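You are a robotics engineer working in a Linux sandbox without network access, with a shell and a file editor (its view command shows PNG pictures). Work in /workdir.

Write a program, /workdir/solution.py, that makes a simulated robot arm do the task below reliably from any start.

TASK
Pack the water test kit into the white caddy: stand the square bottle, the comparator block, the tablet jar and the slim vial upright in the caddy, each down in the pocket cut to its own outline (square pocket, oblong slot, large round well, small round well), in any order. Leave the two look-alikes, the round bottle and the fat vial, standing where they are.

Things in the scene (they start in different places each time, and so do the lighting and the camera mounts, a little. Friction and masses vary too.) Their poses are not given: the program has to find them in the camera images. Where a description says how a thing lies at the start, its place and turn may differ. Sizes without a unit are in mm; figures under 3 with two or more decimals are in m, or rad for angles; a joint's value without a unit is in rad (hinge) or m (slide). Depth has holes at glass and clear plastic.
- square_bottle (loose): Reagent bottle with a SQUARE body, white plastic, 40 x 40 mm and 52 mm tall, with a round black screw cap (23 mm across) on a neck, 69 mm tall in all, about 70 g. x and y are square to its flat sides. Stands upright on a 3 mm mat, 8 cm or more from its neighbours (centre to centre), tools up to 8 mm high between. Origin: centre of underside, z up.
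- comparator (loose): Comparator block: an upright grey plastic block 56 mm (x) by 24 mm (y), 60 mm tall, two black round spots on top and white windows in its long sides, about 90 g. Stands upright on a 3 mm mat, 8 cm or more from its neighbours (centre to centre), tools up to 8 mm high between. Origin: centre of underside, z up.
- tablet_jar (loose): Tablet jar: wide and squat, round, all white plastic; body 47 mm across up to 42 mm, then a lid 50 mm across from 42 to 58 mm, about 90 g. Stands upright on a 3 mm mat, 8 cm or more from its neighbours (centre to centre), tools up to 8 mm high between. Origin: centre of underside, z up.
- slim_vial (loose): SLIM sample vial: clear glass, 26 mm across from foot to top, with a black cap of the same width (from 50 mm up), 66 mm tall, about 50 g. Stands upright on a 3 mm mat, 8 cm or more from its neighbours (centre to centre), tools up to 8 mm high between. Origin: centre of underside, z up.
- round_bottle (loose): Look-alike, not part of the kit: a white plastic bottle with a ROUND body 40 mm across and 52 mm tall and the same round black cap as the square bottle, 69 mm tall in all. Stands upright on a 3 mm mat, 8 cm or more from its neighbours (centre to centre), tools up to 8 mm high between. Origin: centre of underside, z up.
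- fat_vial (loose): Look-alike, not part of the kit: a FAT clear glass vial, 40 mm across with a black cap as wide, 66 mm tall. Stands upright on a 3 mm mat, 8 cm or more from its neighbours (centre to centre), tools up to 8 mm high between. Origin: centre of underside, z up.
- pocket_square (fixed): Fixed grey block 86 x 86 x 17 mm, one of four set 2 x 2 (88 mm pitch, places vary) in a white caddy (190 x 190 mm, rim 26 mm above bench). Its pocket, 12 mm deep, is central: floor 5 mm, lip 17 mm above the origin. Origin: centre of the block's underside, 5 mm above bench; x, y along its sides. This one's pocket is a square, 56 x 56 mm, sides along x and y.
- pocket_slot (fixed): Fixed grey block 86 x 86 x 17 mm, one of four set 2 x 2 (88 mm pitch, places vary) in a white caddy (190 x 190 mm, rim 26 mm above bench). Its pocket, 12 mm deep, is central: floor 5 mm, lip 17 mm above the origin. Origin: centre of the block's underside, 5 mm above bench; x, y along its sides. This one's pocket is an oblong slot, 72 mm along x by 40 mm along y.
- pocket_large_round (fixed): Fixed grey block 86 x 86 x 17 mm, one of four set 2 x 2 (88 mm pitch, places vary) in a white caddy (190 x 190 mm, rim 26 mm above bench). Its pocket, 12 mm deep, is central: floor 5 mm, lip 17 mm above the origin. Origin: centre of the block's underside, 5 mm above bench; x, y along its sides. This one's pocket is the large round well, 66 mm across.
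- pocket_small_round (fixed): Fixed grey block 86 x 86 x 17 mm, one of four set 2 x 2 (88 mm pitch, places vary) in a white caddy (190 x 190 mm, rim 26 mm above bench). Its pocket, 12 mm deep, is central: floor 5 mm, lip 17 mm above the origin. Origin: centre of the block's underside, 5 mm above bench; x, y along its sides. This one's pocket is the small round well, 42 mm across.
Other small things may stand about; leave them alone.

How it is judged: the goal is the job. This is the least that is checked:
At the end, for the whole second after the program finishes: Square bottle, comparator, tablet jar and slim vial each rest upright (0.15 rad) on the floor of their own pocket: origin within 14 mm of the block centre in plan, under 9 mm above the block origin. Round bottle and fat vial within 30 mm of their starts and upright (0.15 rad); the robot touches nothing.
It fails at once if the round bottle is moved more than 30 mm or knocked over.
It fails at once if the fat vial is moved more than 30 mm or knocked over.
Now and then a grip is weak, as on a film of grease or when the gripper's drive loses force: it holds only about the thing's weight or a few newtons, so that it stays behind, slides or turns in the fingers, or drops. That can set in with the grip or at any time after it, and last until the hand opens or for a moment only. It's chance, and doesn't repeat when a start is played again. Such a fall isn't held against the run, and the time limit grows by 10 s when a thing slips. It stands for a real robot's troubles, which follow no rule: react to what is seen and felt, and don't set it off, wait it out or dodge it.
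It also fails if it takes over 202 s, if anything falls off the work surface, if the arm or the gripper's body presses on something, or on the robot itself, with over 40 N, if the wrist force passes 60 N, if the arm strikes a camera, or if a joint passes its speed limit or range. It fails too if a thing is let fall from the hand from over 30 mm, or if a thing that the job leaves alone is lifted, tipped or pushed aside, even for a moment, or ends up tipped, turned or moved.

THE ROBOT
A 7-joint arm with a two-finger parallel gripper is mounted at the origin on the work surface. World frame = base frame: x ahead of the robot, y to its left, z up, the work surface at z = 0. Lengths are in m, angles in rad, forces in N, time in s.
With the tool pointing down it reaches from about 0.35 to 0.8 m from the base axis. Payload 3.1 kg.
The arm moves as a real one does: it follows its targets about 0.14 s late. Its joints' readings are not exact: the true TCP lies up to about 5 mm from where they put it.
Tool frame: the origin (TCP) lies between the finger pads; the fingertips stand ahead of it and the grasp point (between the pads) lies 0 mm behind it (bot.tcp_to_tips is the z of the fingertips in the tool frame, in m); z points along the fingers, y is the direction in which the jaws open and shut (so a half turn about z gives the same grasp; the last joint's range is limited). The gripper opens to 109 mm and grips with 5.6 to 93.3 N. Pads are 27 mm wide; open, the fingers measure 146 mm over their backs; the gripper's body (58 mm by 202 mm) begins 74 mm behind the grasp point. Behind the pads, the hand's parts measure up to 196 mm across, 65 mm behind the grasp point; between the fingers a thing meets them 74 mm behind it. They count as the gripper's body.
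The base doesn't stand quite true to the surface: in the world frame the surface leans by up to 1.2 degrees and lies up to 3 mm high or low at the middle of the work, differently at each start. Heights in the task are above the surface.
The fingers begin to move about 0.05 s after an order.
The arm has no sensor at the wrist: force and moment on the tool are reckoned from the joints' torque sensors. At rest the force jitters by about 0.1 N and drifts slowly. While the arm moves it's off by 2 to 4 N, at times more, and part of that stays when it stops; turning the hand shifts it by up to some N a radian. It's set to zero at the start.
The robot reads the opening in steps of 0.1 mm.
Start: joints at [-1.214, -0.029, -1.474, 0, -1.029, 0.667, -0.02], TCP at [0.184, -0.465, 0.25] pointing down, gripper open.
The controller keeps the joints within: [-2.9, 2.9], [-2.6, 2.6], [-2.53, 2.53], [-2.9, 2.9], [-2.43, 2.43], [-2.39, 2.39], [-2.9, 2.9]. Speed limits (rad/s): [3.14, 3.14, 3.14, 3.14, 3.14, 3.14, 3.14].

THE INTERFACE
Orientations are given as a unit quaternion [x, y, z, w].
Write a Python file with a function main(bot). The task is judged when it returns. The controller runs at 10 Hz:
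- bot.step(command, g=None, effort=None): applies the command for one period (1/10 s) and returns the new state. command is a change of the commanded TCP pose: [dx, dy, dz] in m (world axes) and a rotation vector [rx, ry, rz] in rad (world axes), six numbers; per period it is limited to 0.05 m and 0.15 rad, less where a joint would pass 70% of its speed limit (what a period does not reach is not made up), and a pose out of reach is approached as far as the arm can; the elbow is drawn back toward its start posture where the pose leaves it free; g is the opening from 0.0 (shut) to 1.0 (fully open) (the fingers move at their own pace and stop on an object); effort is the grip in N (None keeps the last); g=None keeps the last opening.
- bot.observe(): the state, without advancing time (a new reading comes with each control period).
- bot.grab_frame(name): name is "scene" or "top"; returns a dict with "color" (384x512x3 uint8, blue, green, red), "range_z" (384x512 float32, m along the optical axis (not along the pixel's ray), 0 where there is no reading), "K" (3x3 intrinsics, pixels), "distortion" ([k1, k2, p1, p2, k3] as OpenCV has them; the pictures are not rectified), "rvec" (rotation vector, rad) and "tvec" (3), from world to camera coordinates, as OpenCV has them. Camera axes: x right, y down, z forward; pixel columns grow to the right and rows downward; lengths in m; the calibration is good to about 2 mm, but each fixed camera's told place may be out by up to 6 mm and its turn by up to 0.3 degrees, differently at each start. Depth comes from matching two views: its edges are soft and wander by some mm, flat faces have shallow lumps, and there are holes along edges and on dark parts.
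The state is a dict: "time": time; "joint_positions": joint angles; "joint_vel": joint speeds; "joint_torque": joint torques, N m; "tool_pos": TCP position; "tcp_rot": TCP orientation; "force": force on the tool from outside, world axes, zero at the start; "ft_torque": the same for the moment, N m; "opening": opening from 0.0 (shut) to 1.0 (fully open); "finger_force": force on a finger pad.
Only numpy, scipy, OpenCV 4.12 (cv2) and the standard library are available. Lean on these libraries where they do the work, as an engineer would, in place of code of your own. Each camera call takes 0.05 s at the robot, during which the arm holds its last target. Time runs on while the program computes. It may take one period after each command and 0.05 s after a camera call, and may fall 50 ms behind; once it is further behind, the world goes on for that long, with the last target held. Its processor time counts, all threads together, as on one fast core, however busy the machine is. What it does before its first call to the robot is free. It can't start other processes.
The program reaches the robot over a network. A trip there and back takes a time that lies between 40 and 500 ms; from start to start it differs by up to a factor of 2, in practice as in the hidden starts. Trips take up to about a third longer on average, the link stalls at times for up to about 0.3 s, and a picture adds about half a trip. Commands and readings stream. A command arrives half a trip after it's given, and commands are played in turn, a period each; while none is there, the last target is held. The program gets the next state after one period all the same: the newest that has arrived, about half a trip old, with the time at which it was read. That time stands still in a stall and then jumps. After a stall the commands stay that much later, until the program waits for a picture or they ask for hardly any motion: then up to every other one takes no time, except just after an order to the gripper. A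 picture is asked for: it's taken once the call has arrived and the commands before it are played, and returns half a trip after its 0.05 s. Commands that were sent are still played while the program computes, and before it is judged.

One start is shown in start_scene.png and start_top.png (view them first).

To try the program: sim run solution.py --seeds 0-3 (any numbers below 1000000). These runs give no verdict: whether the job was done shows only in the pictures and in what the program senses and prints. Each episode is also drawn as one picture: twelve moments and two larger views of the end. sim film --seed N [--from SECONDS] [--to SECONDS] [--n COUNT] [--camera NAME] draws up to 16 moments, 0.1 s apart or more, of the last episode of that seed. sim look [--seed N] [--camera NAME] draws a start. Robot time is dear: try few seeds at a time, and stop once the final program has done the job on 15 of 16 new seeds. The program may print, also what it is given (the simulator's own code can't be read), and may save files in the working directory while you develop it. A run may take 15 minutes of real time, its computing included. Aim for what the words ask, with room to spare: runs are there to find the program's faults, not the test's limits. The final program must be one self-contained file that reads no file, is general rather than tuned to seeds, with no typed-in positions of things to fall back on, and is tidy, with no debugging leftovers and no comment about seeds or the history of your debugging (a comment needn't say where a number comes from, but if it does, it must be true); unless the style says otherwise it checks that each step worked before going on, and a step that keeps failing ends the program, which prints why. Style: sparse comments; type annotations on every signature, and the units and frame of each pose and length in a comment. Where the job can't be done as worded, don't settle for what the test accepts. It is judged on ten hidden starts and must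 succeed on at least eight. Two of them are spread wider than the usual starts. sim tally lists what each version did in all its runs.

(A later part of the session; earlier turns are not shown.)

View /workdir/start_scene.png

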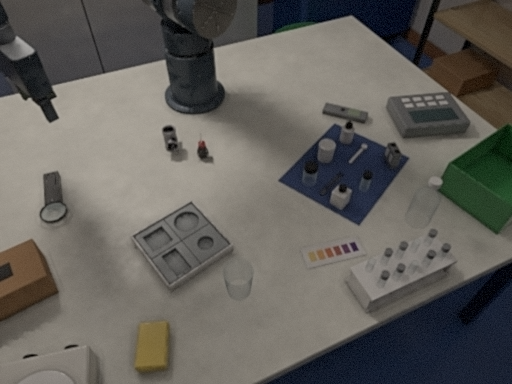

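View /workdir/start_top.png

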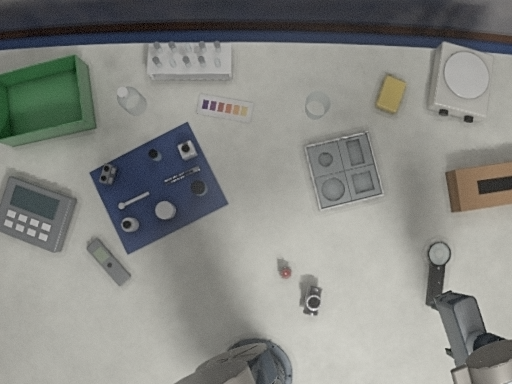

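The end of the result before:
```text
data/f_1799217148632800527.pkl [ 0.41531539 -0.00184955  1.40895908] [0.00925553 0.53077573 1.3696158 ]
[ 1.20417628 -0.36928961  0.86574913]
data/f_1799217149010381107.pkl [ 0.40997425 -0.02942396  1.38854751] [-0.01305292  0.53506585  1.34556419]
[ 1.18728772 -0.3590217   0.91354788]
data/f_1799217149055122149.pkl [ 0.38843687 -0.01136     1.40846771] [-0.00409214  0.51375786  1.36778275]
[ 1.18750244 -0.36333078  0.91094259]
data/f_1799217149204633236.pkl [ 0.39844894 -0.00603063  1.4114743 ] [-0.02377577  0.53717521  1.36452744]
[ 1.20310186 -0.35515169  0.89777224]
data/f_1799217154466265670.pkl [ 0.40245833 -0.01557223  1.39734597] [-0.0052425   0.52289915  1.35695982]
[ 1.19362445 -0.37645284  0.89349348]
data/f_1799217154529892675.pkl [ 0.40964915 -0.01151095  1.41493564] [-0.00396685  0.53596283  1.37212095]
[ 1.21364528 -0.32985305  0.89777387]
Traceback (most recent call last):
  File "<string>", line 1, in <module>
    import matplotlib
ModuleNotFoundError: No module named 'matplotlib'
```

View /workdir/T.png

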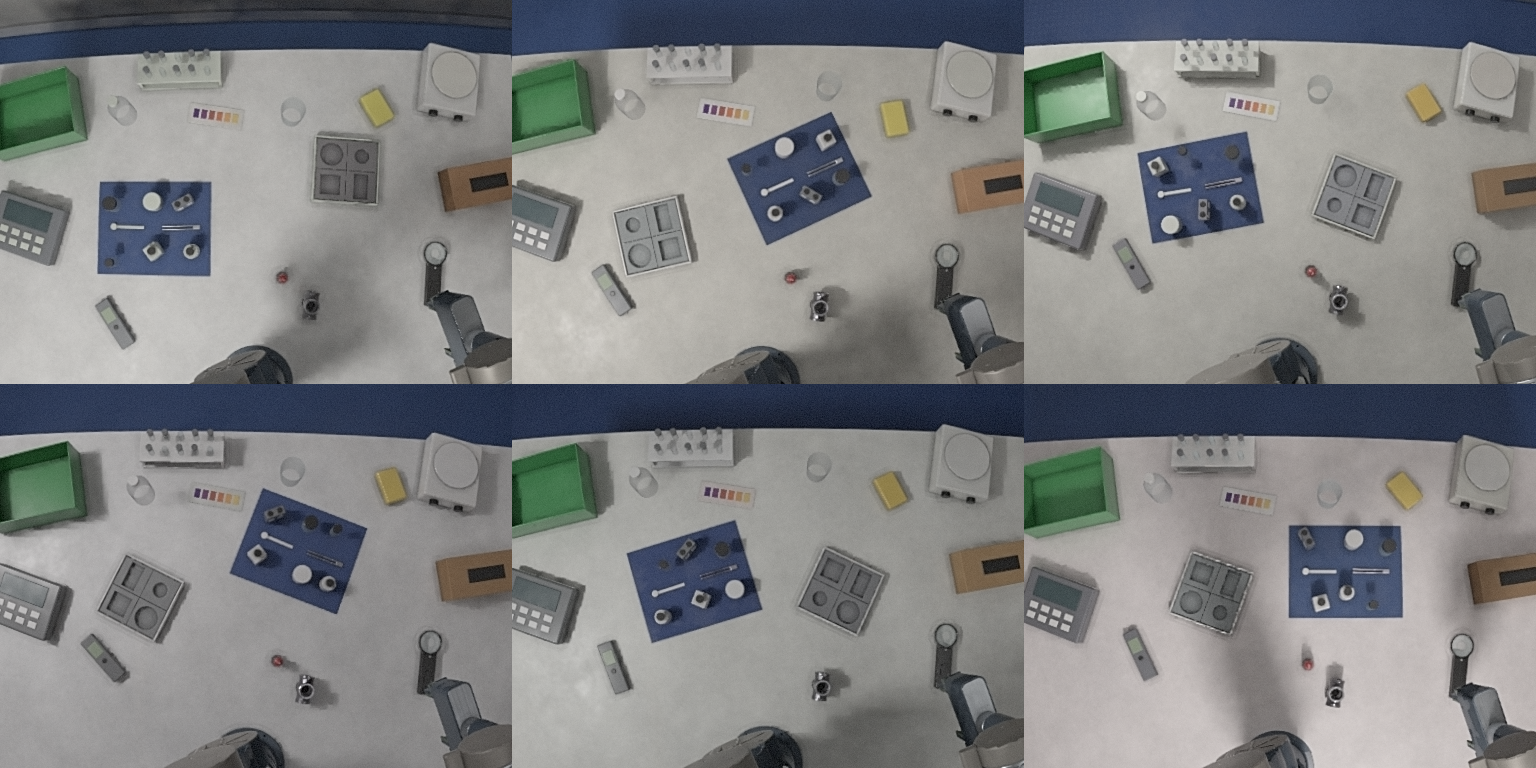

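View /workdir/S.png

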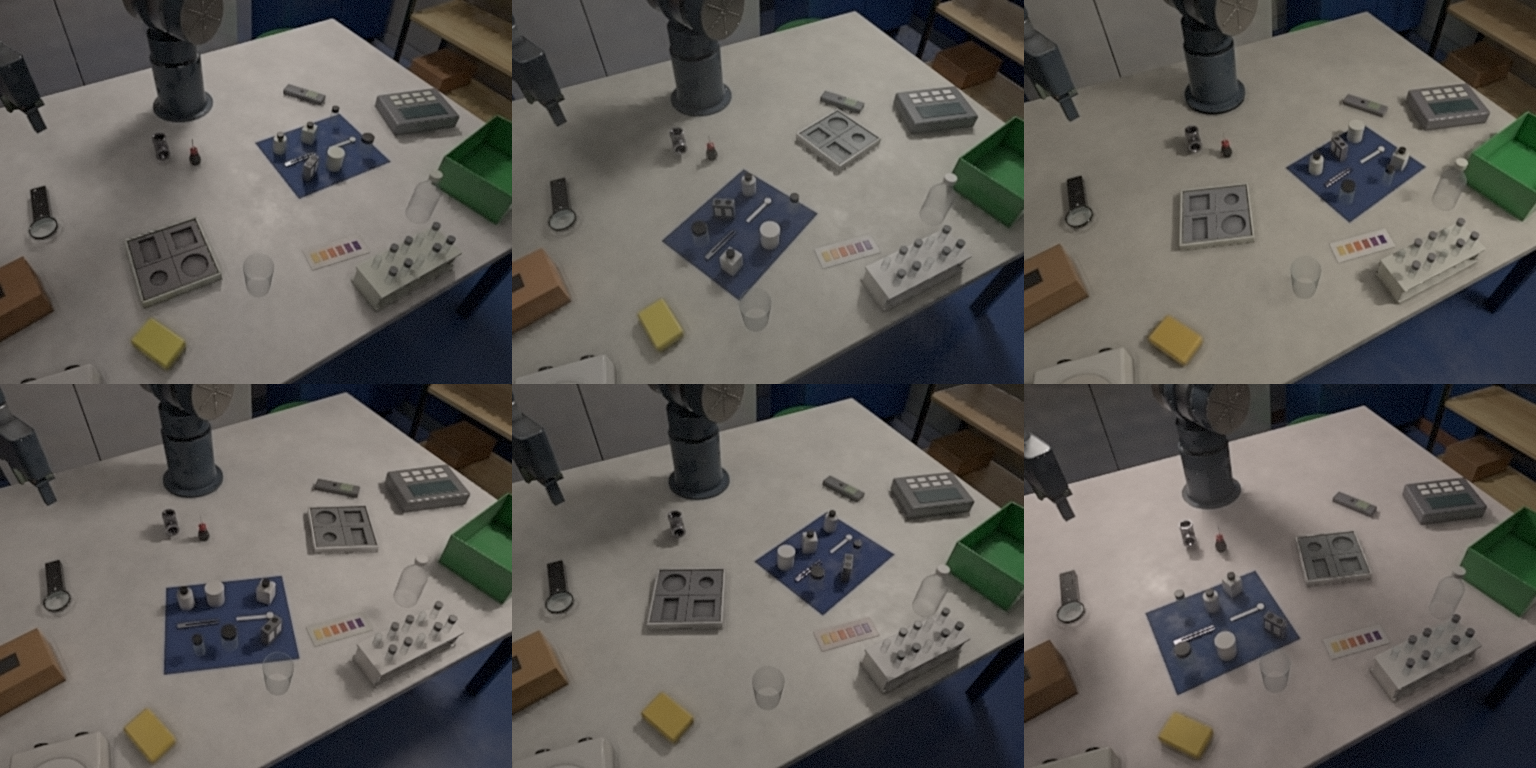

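```bash
cd /workdir; cat > v2.py <<'E'
import pickle,glob,cv2,numpy as np,sys
fs=sorted(glob.glob('data/f_*.pkl'))
def cloud(f,z):
    u,v=np.meshgrid(np.arange(512.),np.arange(384.))
    n=cv2.undistortPoints(np.stack([u,v],-1).reshape(-1,1,2),f['K'],f['distortion']).reshape(384,512,2)
    P=np.dstack([n*z[...,None],z]);R=cv2.Rodrigues(f['rvec'])[0]
    return (P-f['tvec'])@R
for k in (0,3):
  d=pickle.load(open(fs[k],'rb'))
  rows=[]
  for cam,box in (('top',(80,110,400,290)),('scene',(110,90,430,320))):
    F=d[cam]; c=np.mean([f['color'] for f in F],0).astype('u1')
    Z=np.array([f['range_z'] for f in F]);print('temporal std',np.median(Z.std(0)))
    z=Z.sum(0)/np.maximum((Z>0).sum(0),1)
    P=cloud(F[0],z);m=(z>0)&(abs(P[...,2])<.02)
    for _ in range(5):
        A=np.dstack([P[...,:2],np.ones_like(z)]);co=np.linalg.lstsq(A[m],P[m][:,2],rcond=None)[0]
        h=P[...,2]-A@co;m=(z>0)&(abs(h)<.004)
    print(co,h[m].std())
    H=cv2.applyColorMap(np.clip((h+.01)/.085*255,0,255).astype('u1'),cv2.COLORMAP_TURBO);H[z==0]=0
    x0,y0,x1,y1=box
    rows.append(np.hstack([cv2.resize(i[y0:y1,x0:x1],None,fx=3,fy=3,interpolation=cv2.INTER_CUBIC if i is c else 0) for i in (c,H)]))
  cv2.imwrite(f'z{k}.png',np.vstack(rows))
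E
python3 v2.py
```

View /workdir/z0.png

View /workdir/z3.png

```text
temporal std 0.0028062016
[-0.01757926  0.004631    0.011041  ] 0.001957371475973495
temporal std 0.002428508
[-0.01599376  0.00225584  0.00298603] 0.00172536983428545
temporal std 0.0028177188
[ 0.0071438   0.01456119 -0.0059936 ] 0.0019845326959818613
temporal std 0.0024355226
[ 0.00362094  0.01925187 -0.00512602] 0.001788780132274851
```

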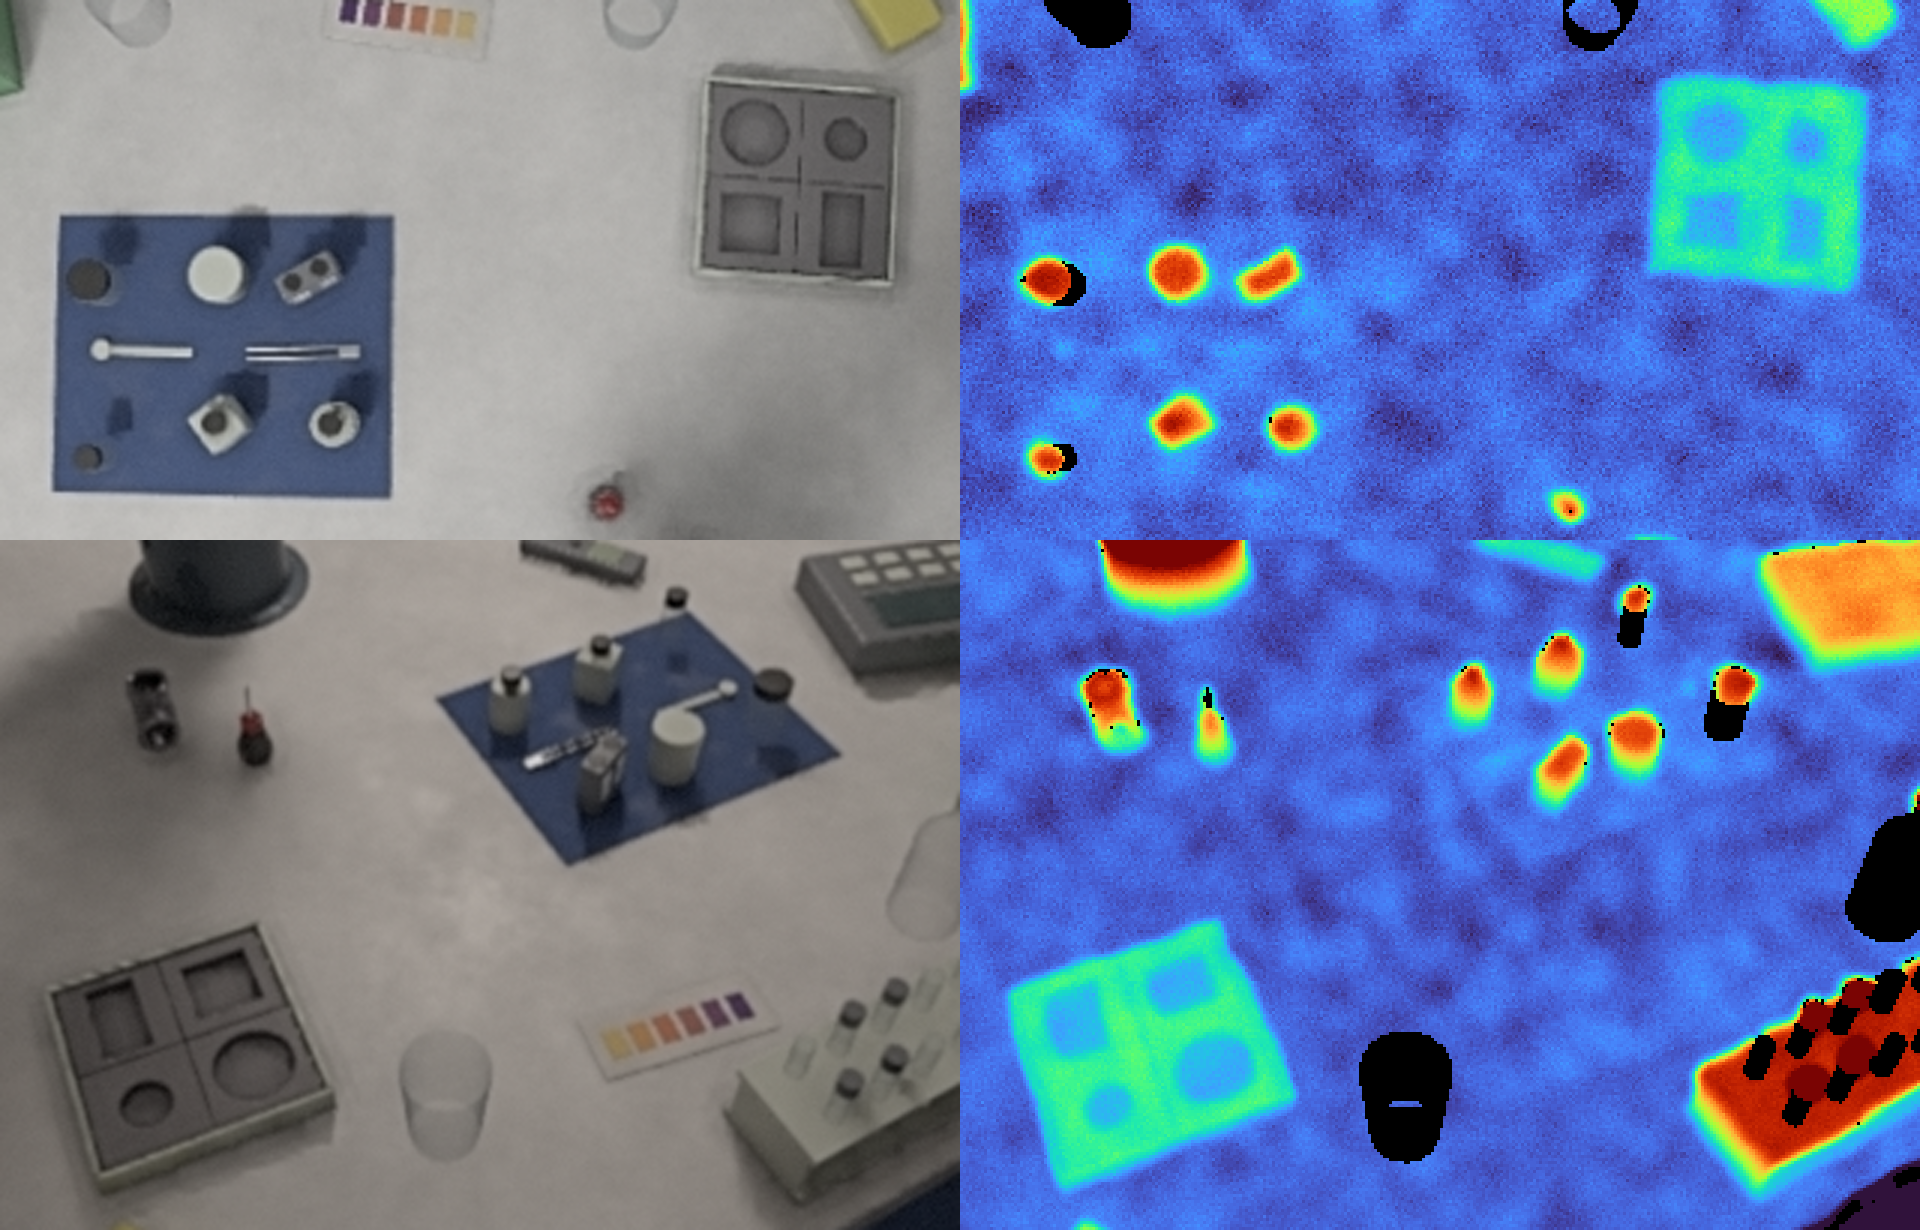

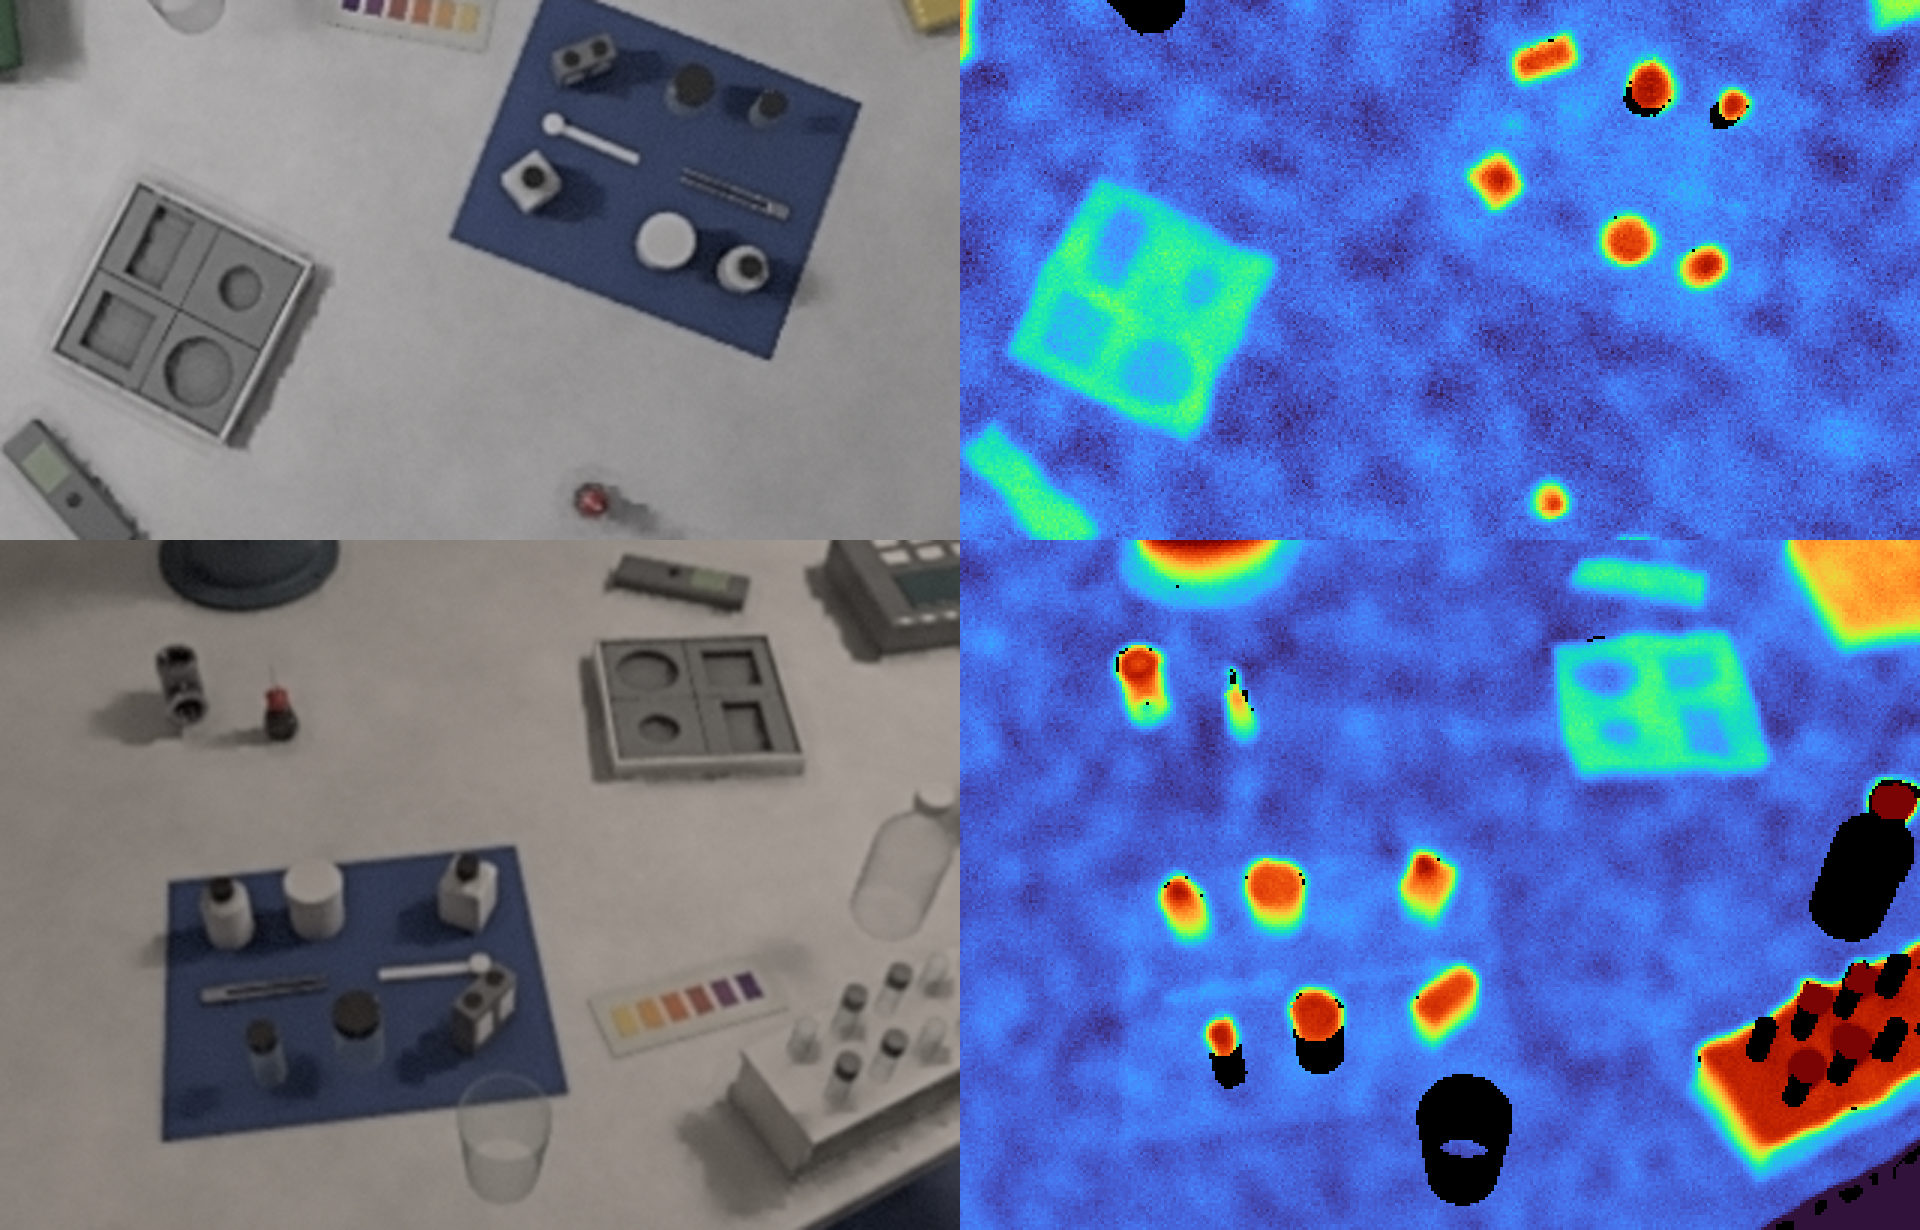

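```bash
cd /workdir; cat > exp1.py <<'E'
import numpy as np, pickle, time
from scipy.spatial.transform import Rotation as Rot
np.set_printoptions(precision=4,suppress=True,linewidth=200)
def down(y): return Rot.from_euler('z',y)*Rot.from_euler('x',np.pi)
def main(bot):
    log=[]
    out={'base':{n:[bot.grab_frame(n) for i in range(3)] for n in('top','scene')},'v':[]}
    s=bot.observe(); P=np.array([0.184,-0.465,0.25]); R=Rot.from_quat([0.562,0.827,0,0])
    def step(c,g=None):
        s=bot.step(c,g); log.append((P.copy(),R.as_quat(),s)); return s
    def move(p,y,g,T):
        nonlocal P,R
        p0,R0=P.copy(),R; rv=(down(y)*R0.inv()).as_rotvec(); n=int(T*10); u0=0
        for i in range(1,n+1):
            u=i/n;u=u*u*(3-2*u); P=p0+(p-p0)*u; R=Rot.from_rotvec(rv*u)*R0
            step(np.r_[(p-p0)*(u-u0),rv*(u-u0)],g);u0=u
        for i in range(12):
            s=step(np.zeros(6))
            if i%3==2: print(round(s['time'],2),s['tool_pos']-P,(Rot.from_quat(s['tcp_rot'])*R.inv()).as_rotvec(),s['force'],s['opening'])
        print(s['joint_positions'])
        out['v'].append((s,{n:[bot.grab_frame(n) for i in range(2)] for n in('top','scene')}))
    move(np.array([.55,-.22,.16]),np.pi-.3,0.6,3)
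    move(np.array([.55,-.22,.11]),np.pi-.3-1.57,0.6,2)
    move(np.array([.55,0,.16]),np.pi-.5,0,2)
    move(np.array([.5,.3,.16]),np.pi-.8,0.6,2)
    move(np.array([.7,.3,.2]),np.pi+.8,0.6,2.5)
    out['log']=log
    pickle.dump(out,open('data/e1.pkl','wb'))
E
sim run exp1.py --seeds 0; ls pics
```

```text
seed 0: ran (30.87 s)
  peaks (forces smoothed over 0.04 s; joint_speed as a share of its limit): {'wrist_N': 2.33, 'joint_speed': 0.37}
  printed:
    5.83 [-0.0044 -0.0028  0.0002] [ 0.      0.0007 -0.0106] [-5.4308  0.3072 -1.7133] 0.6005485463521667
    6.08 [-0.0004 -0.0004 -0.0003] [-0.0003  0.0002 -0.0011] [-5.0026 -0.2007 -1.7706] 0.6005485463521667
    6.42 [-0.0001 -0.0001 -0.0004] [-0.      0.     -0.0005] [-4.7349 -0.3974 -1.3835] 0.6005485463521667
    6.74 [-0.      0.     -0.0004] [ 0.      0.0001 -0.0002] [-4.7941 -0.087  -1.3062] 0.6005485463521667
    [-0.3973  0.2819 -1.344  -0.     -0.8618  0.654  -0.0971]
    10.88 [-0.      0.0002  0.0011] [0.0004 0.0004 0.0386] [ 1.8184 -0.2782  0.094 ] 0.6005485463521667
    11.17 [ 0.0001  0.0001 -0.0002] [ 0.0002 -0.0001  0.0009] [ 1.8377 -1.5323 -2.1178] 0.6005485463521667
    11.48 [ 0.      0.0002 -0.0005] [ 0.0002 -0.     -0.0003] [ 1.3935 -1.4651 -2.4128] 0.6005485463521667
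    11.79 [ 0.0001  0.0001 -0.0005] [ 0.0001 -0.0002 -0.0003] [ 1.7551 -1.4429 -2.5399] 0.6005485463521667
    [-0.3973  0.3225 -1.4002  0.0002 -0.8311  0.5876  1.473 ]
    15.96 [ 0.0001 -0.0031 -0.0014] [ 0.     -0.0015 -0.0248] [-3.8254  1.1243 -0.6824] 0.0037301151947339546
    16.25 [ 0.     -0.0002 -0.0004] [-0.0001 -0.0005 -0.001 ] [-4.3496  0.0247 -0.7979] 0.0037301151947339546
    16.56 [-0.0001 -0.0002 -0.0003] [-0.0001 -0.0002 -0.0006] [-4.4513  0.1837 -0.9987] 0.0037301151947339546
    16.86 [-0.0002 -0.     -0.0003] [-0.0001  0.     -0.0003] [-4.372   0.3656 -1.3563] 0.0037301151947339546
    [-0.0181  0.1584 -1.4746 -0.0001 -0.9158  0.5928  0.4822]
    20.93 [-0.0002 -0.0053 -0.001 ] [0.0004 0.0011 0.009 ] [-4.0696  1.3614 -2.9529] 0.6005485463521667
    21.21 [-0.0002 -0.0003 -0.0005] [ 0.0003  0.0005 -0.0007] [-3.0317  0.4249 -0.1266] 0.6005485463521667
    21.52 [ 0.0001 -0.0003 -0.0005] [ 0.0001  0.0001 -0.001 ] [-3.0302  1.1312 -0.1613] 0.6005485463521667
    21.82 [-0.      0.0001 -0.0005] [ 0.      0.0001 -0.0004] [-2.5602  1.4967 -0.7265] 0.6005485463521667
    [ 0.5233  0.2553 -1.3727  0.0001 -0.8748  0.6388  1.3237]
    26.58 [-0.0079 -0.0004 -0.0061] [-0.0027  0.0055 -0.0559] [-7.6675 -6.5246 -1.5594] 0.6005485463521667
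    26.84 [-0.0013 -0.0003 -0.0036] [-0.0019  0.0041 -0.0044] [-6.7027 -7.3007 -1.12  ] 0.6005485463521667
    27.19 [ 0.0004  0.0004 -0.    ] [ 0.0002 -0.0011  0.    ] [-6.5168 -5.4973 -1.1474] 0.6005485463521667
    27.45 [-0.     -0.0001 -0.0006] [-0.0003  0.0002 -0.0003] [-5.745  -5.7096 -1.5331] 0.6005485463521667
    [ 0.3918  0.8201 -0.6258 -0.0002 -0.6001  1.0959 -0.4079]
seed 0 drawn, picture: /workdir/pics/film_7_0.png
1 run
film_7_0.png
```

```bash
cd /workdir; cat > v3.py <<'E'
import pickle,cv2,numpy as np
from scipy.spatial.transform import Rotation as Rot
d=pickle.load(open('data/e1.pkl','rb'))
rows=[]
for cam in('scene','top'):
  A=[];B=[]
  for s,fr in d['v']:
    F=fr[cam];f=F[0]
    c=np.mean([f['color'] for f in F],0).astype('u1')
    uv=cv2.projectPoints(s['tool_pos'][None],f['rvec'],f['tvec'],f['K'],f['distortion'])[0].ravel()
    z=f['range_z'];z0=(cv2.Rodrigues(f['rvec'])[0]@s['tool_pos']+f['tvec'])[2]
    H=cv2.applyColorMap(np.clip((z-z0+.1)/.2*255,0,255).astype('u1'),cv2.COLORMAP_TURBO);H[z==0]=0
    for I,L in((c,A),(H,B)):
      i=cv2.resize(cv2.getRectSubPix(I,(96,96),(round(uv[0])+.5,round(uv[1])+.5-10)),None,fx=4,fy=4,interpolation=cv2.INTER_CUBIC if I is c else 0)
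      cv2.circle(i,(int(190+4*(uv[0]-round(uv[0]))),int(230+4*(uv[1]-round(uv[1])))),3,(0,0,255),-1);L.append(i)
  rows+=[np.hstack(A),np.hstack(B)]
cv2.imwrite('o.png',np.vstack(rows))
np.set_printoptions(precision=4,suppress=True,linewidth=200)
for P,q,s in d['log'][:45:2]: print(round(s['time'],2),P,s['tool_pos'],s['force'],round(s['opening'],3))
E
python3 v3.py
```

View /workdir/o.png

View /workdir/pics/film_7_0.png

```text
2.62 [ 0.1852 -0.4642  0.2497] [ 0.1822 -0.458   0.2396] [ 0.8788 -0.1456 -1.3073] 1.0
2.84 [ 0.1942 -0.4581  0.2475] [ 0.1822 -0.458   0.2396] [ 0.9361 -0.0209 -1.3338] 1.0
3.02 [ 0.2111 -0.4469  0.2433] [ 0.1831 -0.4579  0.2404] [-0.0322  0.2746 -2.777 ] 0.77
3.22 [ 0.2345 -0.4312  0.2376] [ 0.1928 -0.4577  0.2456] [-1.1246 -0.0471  0.0527] 0.604
3.42 [ 0.2631 -0.4121  0.2306] [ 0.2095 -0.448   0.2431] [-1.9481 -0.2572 -1.6341] 0.601
3.63 [ 0.2955 -0.3903  0.2226] [ 0.2322 -0.4326  0.2377] [ 0.7001  0.4084 -2.0228] 0.601
3.82 [ 0.3306 -0.3669  0.2139] [ 0.2521 -0.4195  0.2328] [-0.6732 -0.8115 -0.4989] 0.601
4.03 [ 0.367  -0.3425  0.205 ] [ 0.2842 -0.3972  0.2254] [-1.7766  1.8302 -1.1284] 0.601
4.17 [ 0.4034 -0.3181  0.1961] [ 0.3085 -0.3814  0.22  ] [-3.2269  1.3089 -1.7097] 0.601
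4.38 [ 0.4385 -0.2947  0.1874] [ 0.3467 -0.355   0.2096] [-4.025  -0.037  -1.6277] 0.601
4.57 [ 0.4709 -0.2729  0.1794] [ 0.3798 -0.3324  0.2009] [-2.9898  0.0476 -1.1918] 0.601
4.84 [ 0.4995 -0.2538  0.1724] [ 0.4294 -0.3     0.1885] [-3.8812 -0.0619 -0.2968] 0.601
5.04 [ 0.5229 -0.2381  0.1667] [ 0.4623 -0.2776  0.18  ] [-2.9712 -0.3873  0.058 ] 0.601
5.21 [ 0.5398 -0.2269  0.1625] [ 0.4872 -0.2607  0.1737] [-5.2226 -0.2158 -0.7146] 0.601
5.43 [ 0.5488 -0.2208  0.1603] [ 0.5161 -0.2424  0.1672] [-4.1784 -2.1763 -1.2438] 0.601
5.63 [ 0.55 -0.22  0.16] [ 0.5343 -0.2305  0.163 ] [-5.3325  0.0297 -1.4228] 0.601
5.83 [ 0.55 -0.22  0.16] [ 0.5456 -0.2228  0.1602] [-5.4308  0.3072 -1.7133] 0.601
6.03 [ 0.55 -0.22  0.16] [ 0.5494 -0.2204  0.1595] [-4.78   -0.4474 -1.3872] 0.601
6.18 [ 0.55 -0.22  0.16] [ 0.5497 -0.2205  0.1598] [-4.818  -0.2918 -1.6574] 0.601
6.42 [ 0.55 -0.22  0.16] [ 0.5499 -0.2201  0.1596] [-4.7349 -0.3974 -1.3835] 0.601
6.64 [ 0.55 -0.22  0.16] [ 0.55   -0.22    0.1596] [-4.7119 -0.4014 -1.0865] 0.601
8.63 [ 0.55   -0.22    0.1596] [ 0.55   -0.2198  0.1595] [-4.6576  0.1094 -1.4724] 0.601
8.9 [ 0.55  -0.22   0.157] [ 0.55   -0.2198  0.1595] [-4.8035  0.151  -1.442 ] 0.601
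```

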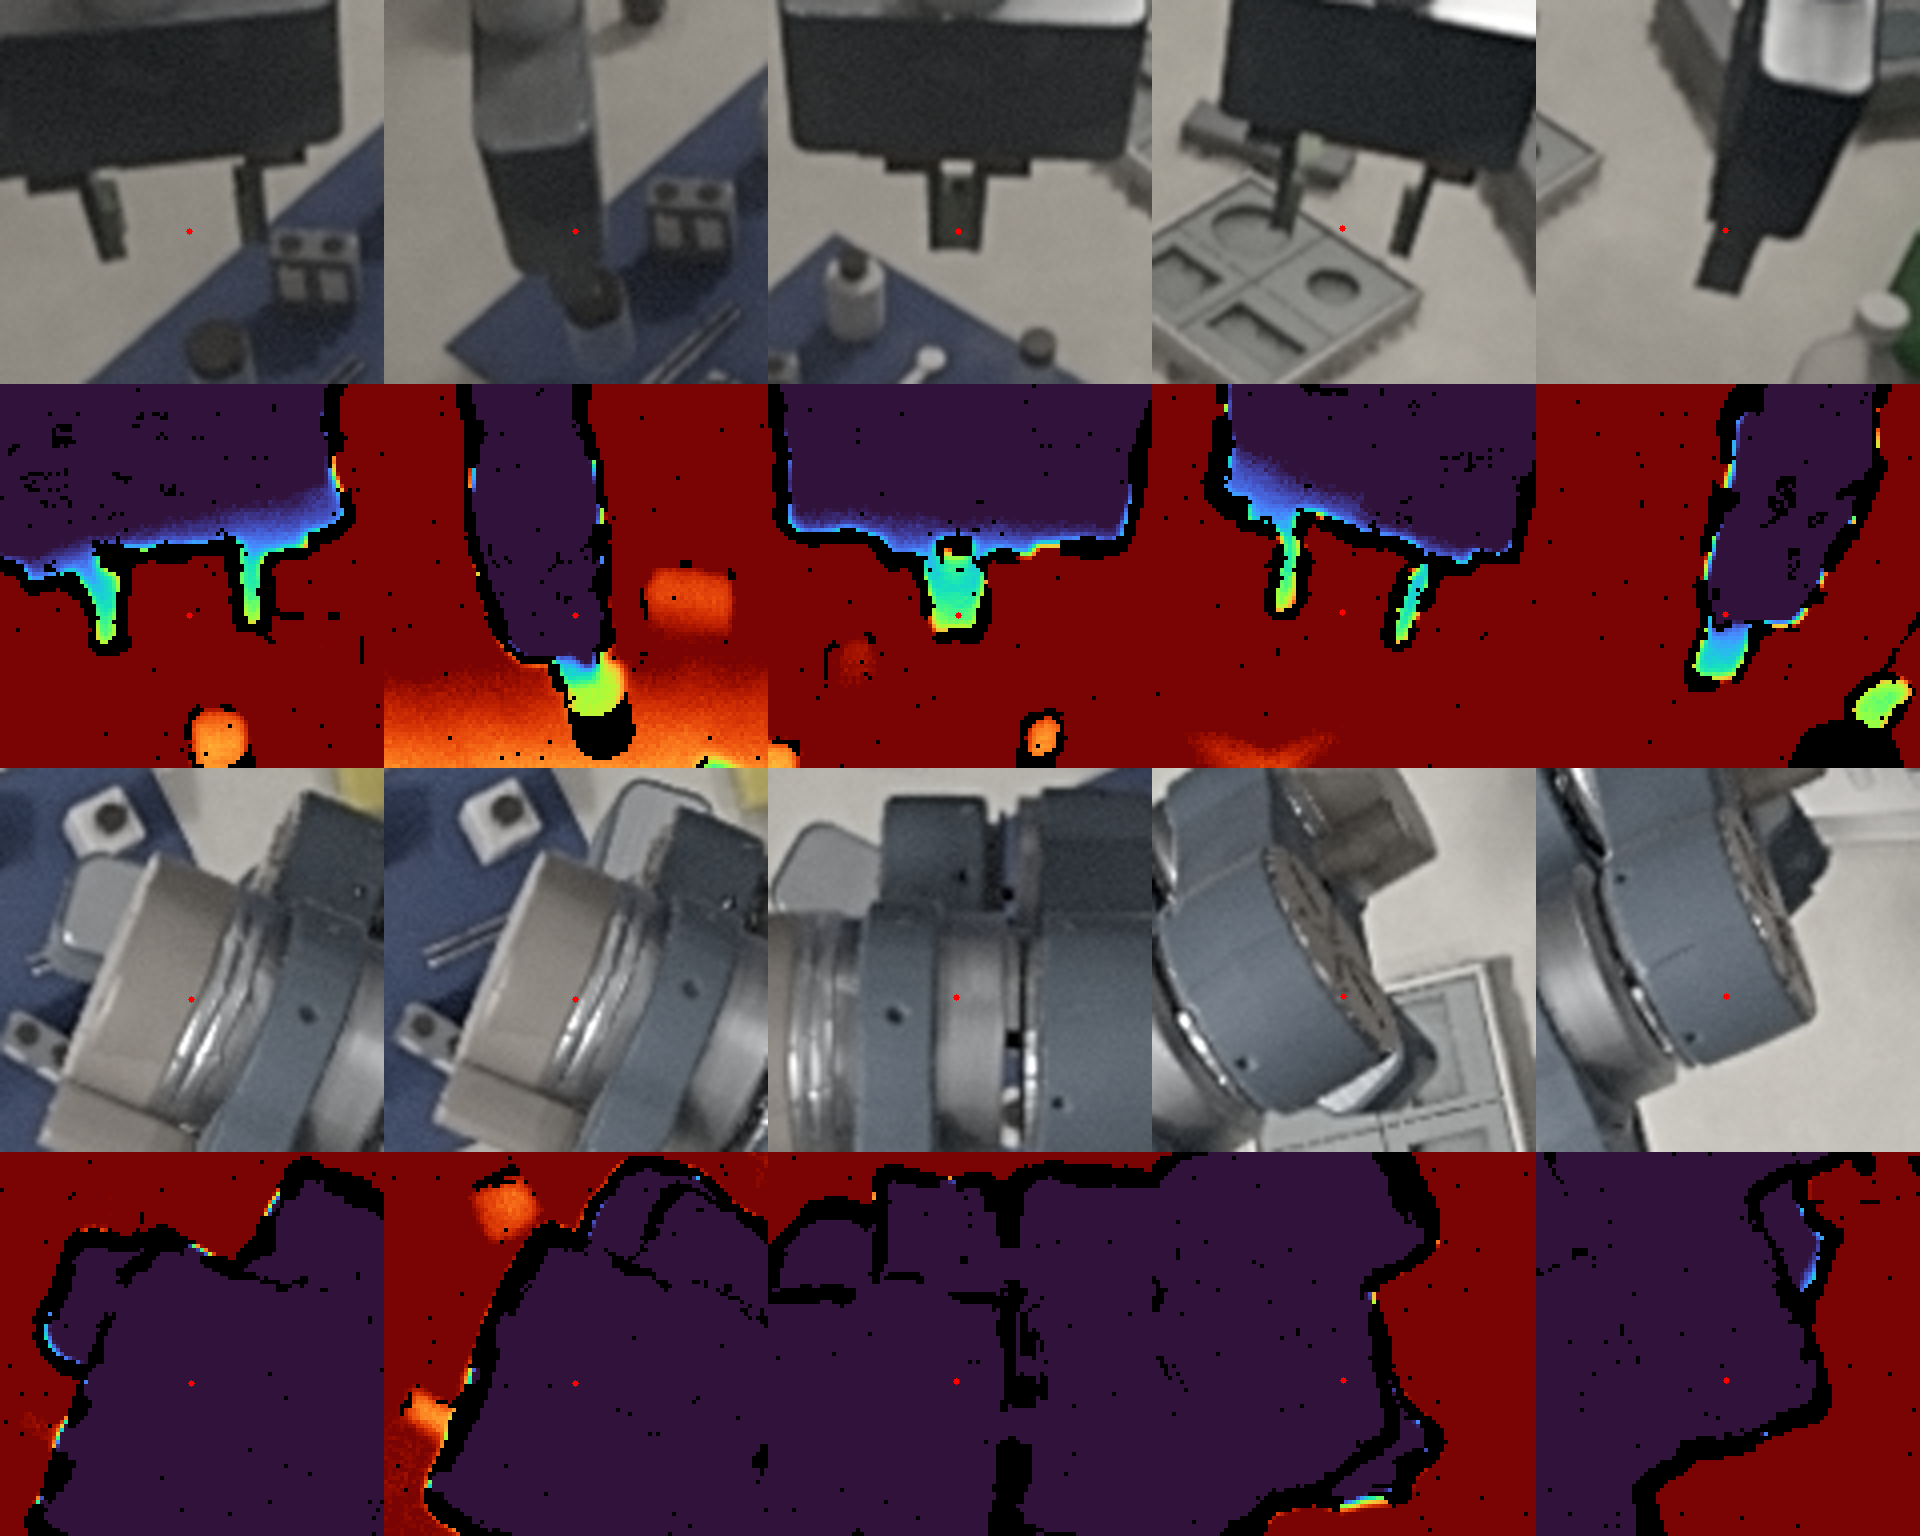

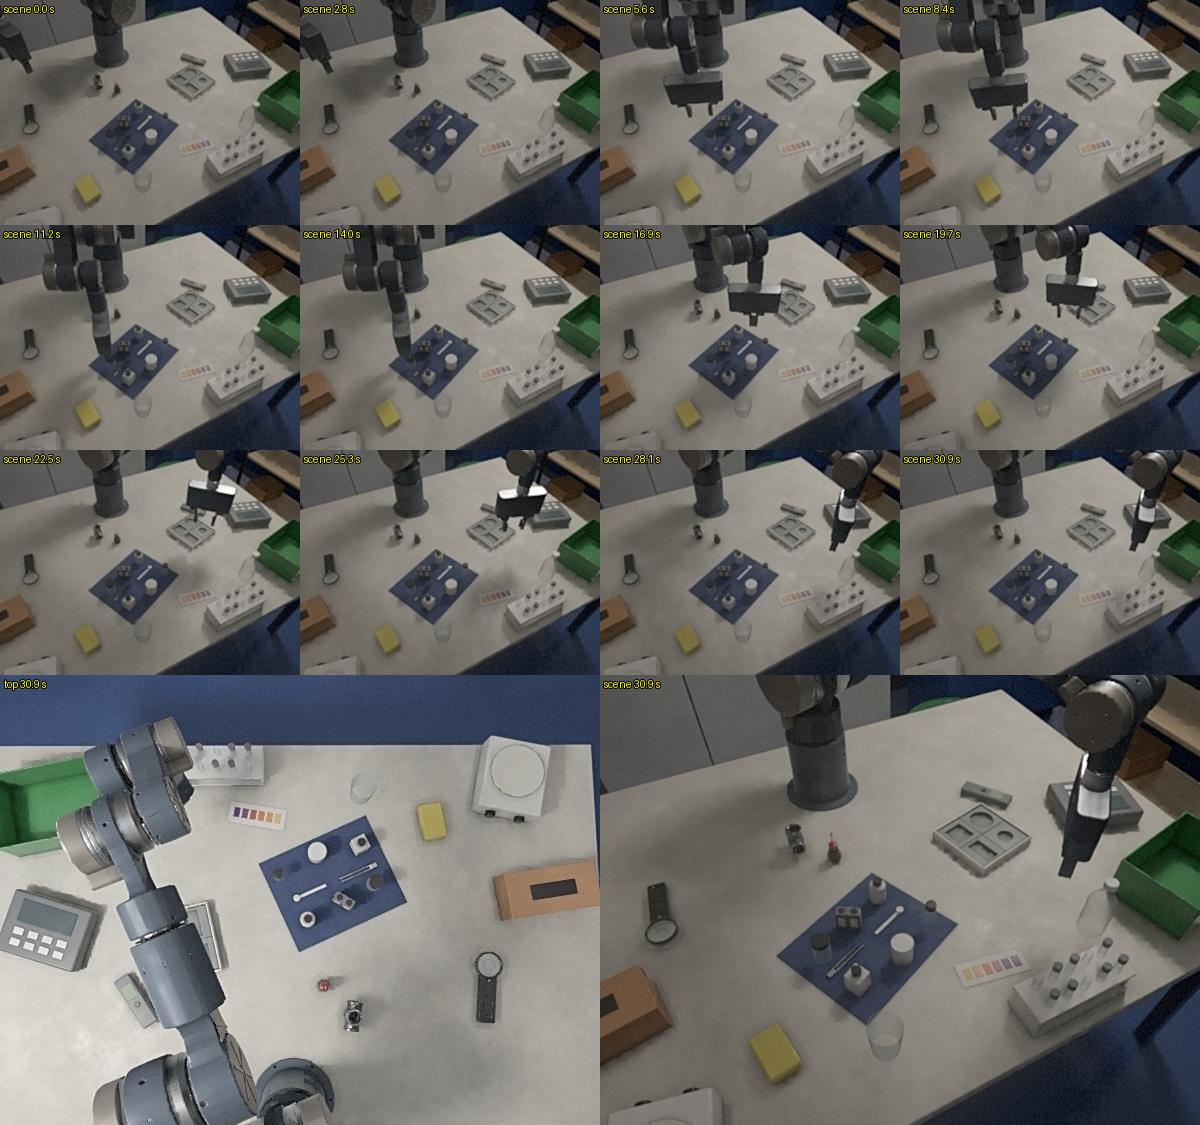

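```bash
cd /workdir; cat > v4.py <<'E'
import pickle,cv2,numpy as np
from scipy.spatial.transform import Rotation as Rot
exec(open('v2.py').read().split('for k in')[0])
d=pickle.load(open('data/e1.pkl','rb'))
rows=[]
for s,fr in d['v']:
    F=fr['scene'];Z=np.array([f['range_z'] for f in F]);z=Z.mean(0)*(Z>0).all(0)
    P=cloud(F[0],z)[z>0];R=Rot.from_quat(s['tcp_rot']);Q=R.inv().apply(P-s['tool_pos'])
    Q=Q[(abs(Q[:,:2])<.13).all(1)&(Q[:,2]<.03)&(Q[:,2]>-.23)]
    col=[]
    for a,b in((1,2),(0,2)):
        I=np.full((390,390,3),255,'u1')
        for g in np.arange(-.12,.13,.02): cv2.line(I,(int(195+g*1500),0),(int(195+g*1500),390),(220,220,220))
        for g in np.arange(-.22,.03,.02): cv2.line(I,(0,int(345+g*1500)),(390,int(345+g*1500)),(220,220,220) if abs(g)>.001 else (0,0,255))
        for q in Q: I[min(int(345+q[b]*1500),389),min(int(195+q[a]*1500),389)]=0
        col.append(I)
    # colour resampled on tool plane
    for x in (0,.029):
      yy,zz=np.meshgrid((np.arange(390)-195)/1500,(np.arange(390)-345)/1500)
      cam=-cv2.Rodrigues(F[0]['rvec'])[0].T@F[0]['tvec'];sg=np.sign(R.inv().apply(cam-s['tool_pos'])[0])
      W=R.apply(np.stack([yy*0+sg*(x or .0135),yy,zz],-1).reshape(-1,3))+s['tool_pos'];f=F[0]
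      uv=cv2.projectPoints(W,f['rvec'],f['tvec'],f['K'],f['distortion'])[0].reshape(390,390,2).astype('f4')
      col.append(cv2.convertScaleAbs(cv2.remap(f['color'],uv,None,cv2.INTER_CUBIC),alpha=1.6))
    rows.append(np.vstack(col))
cv2.imwrite('o.png',np.hstack(rows))
E
python3 v4.py
```

View /workdir/o.png

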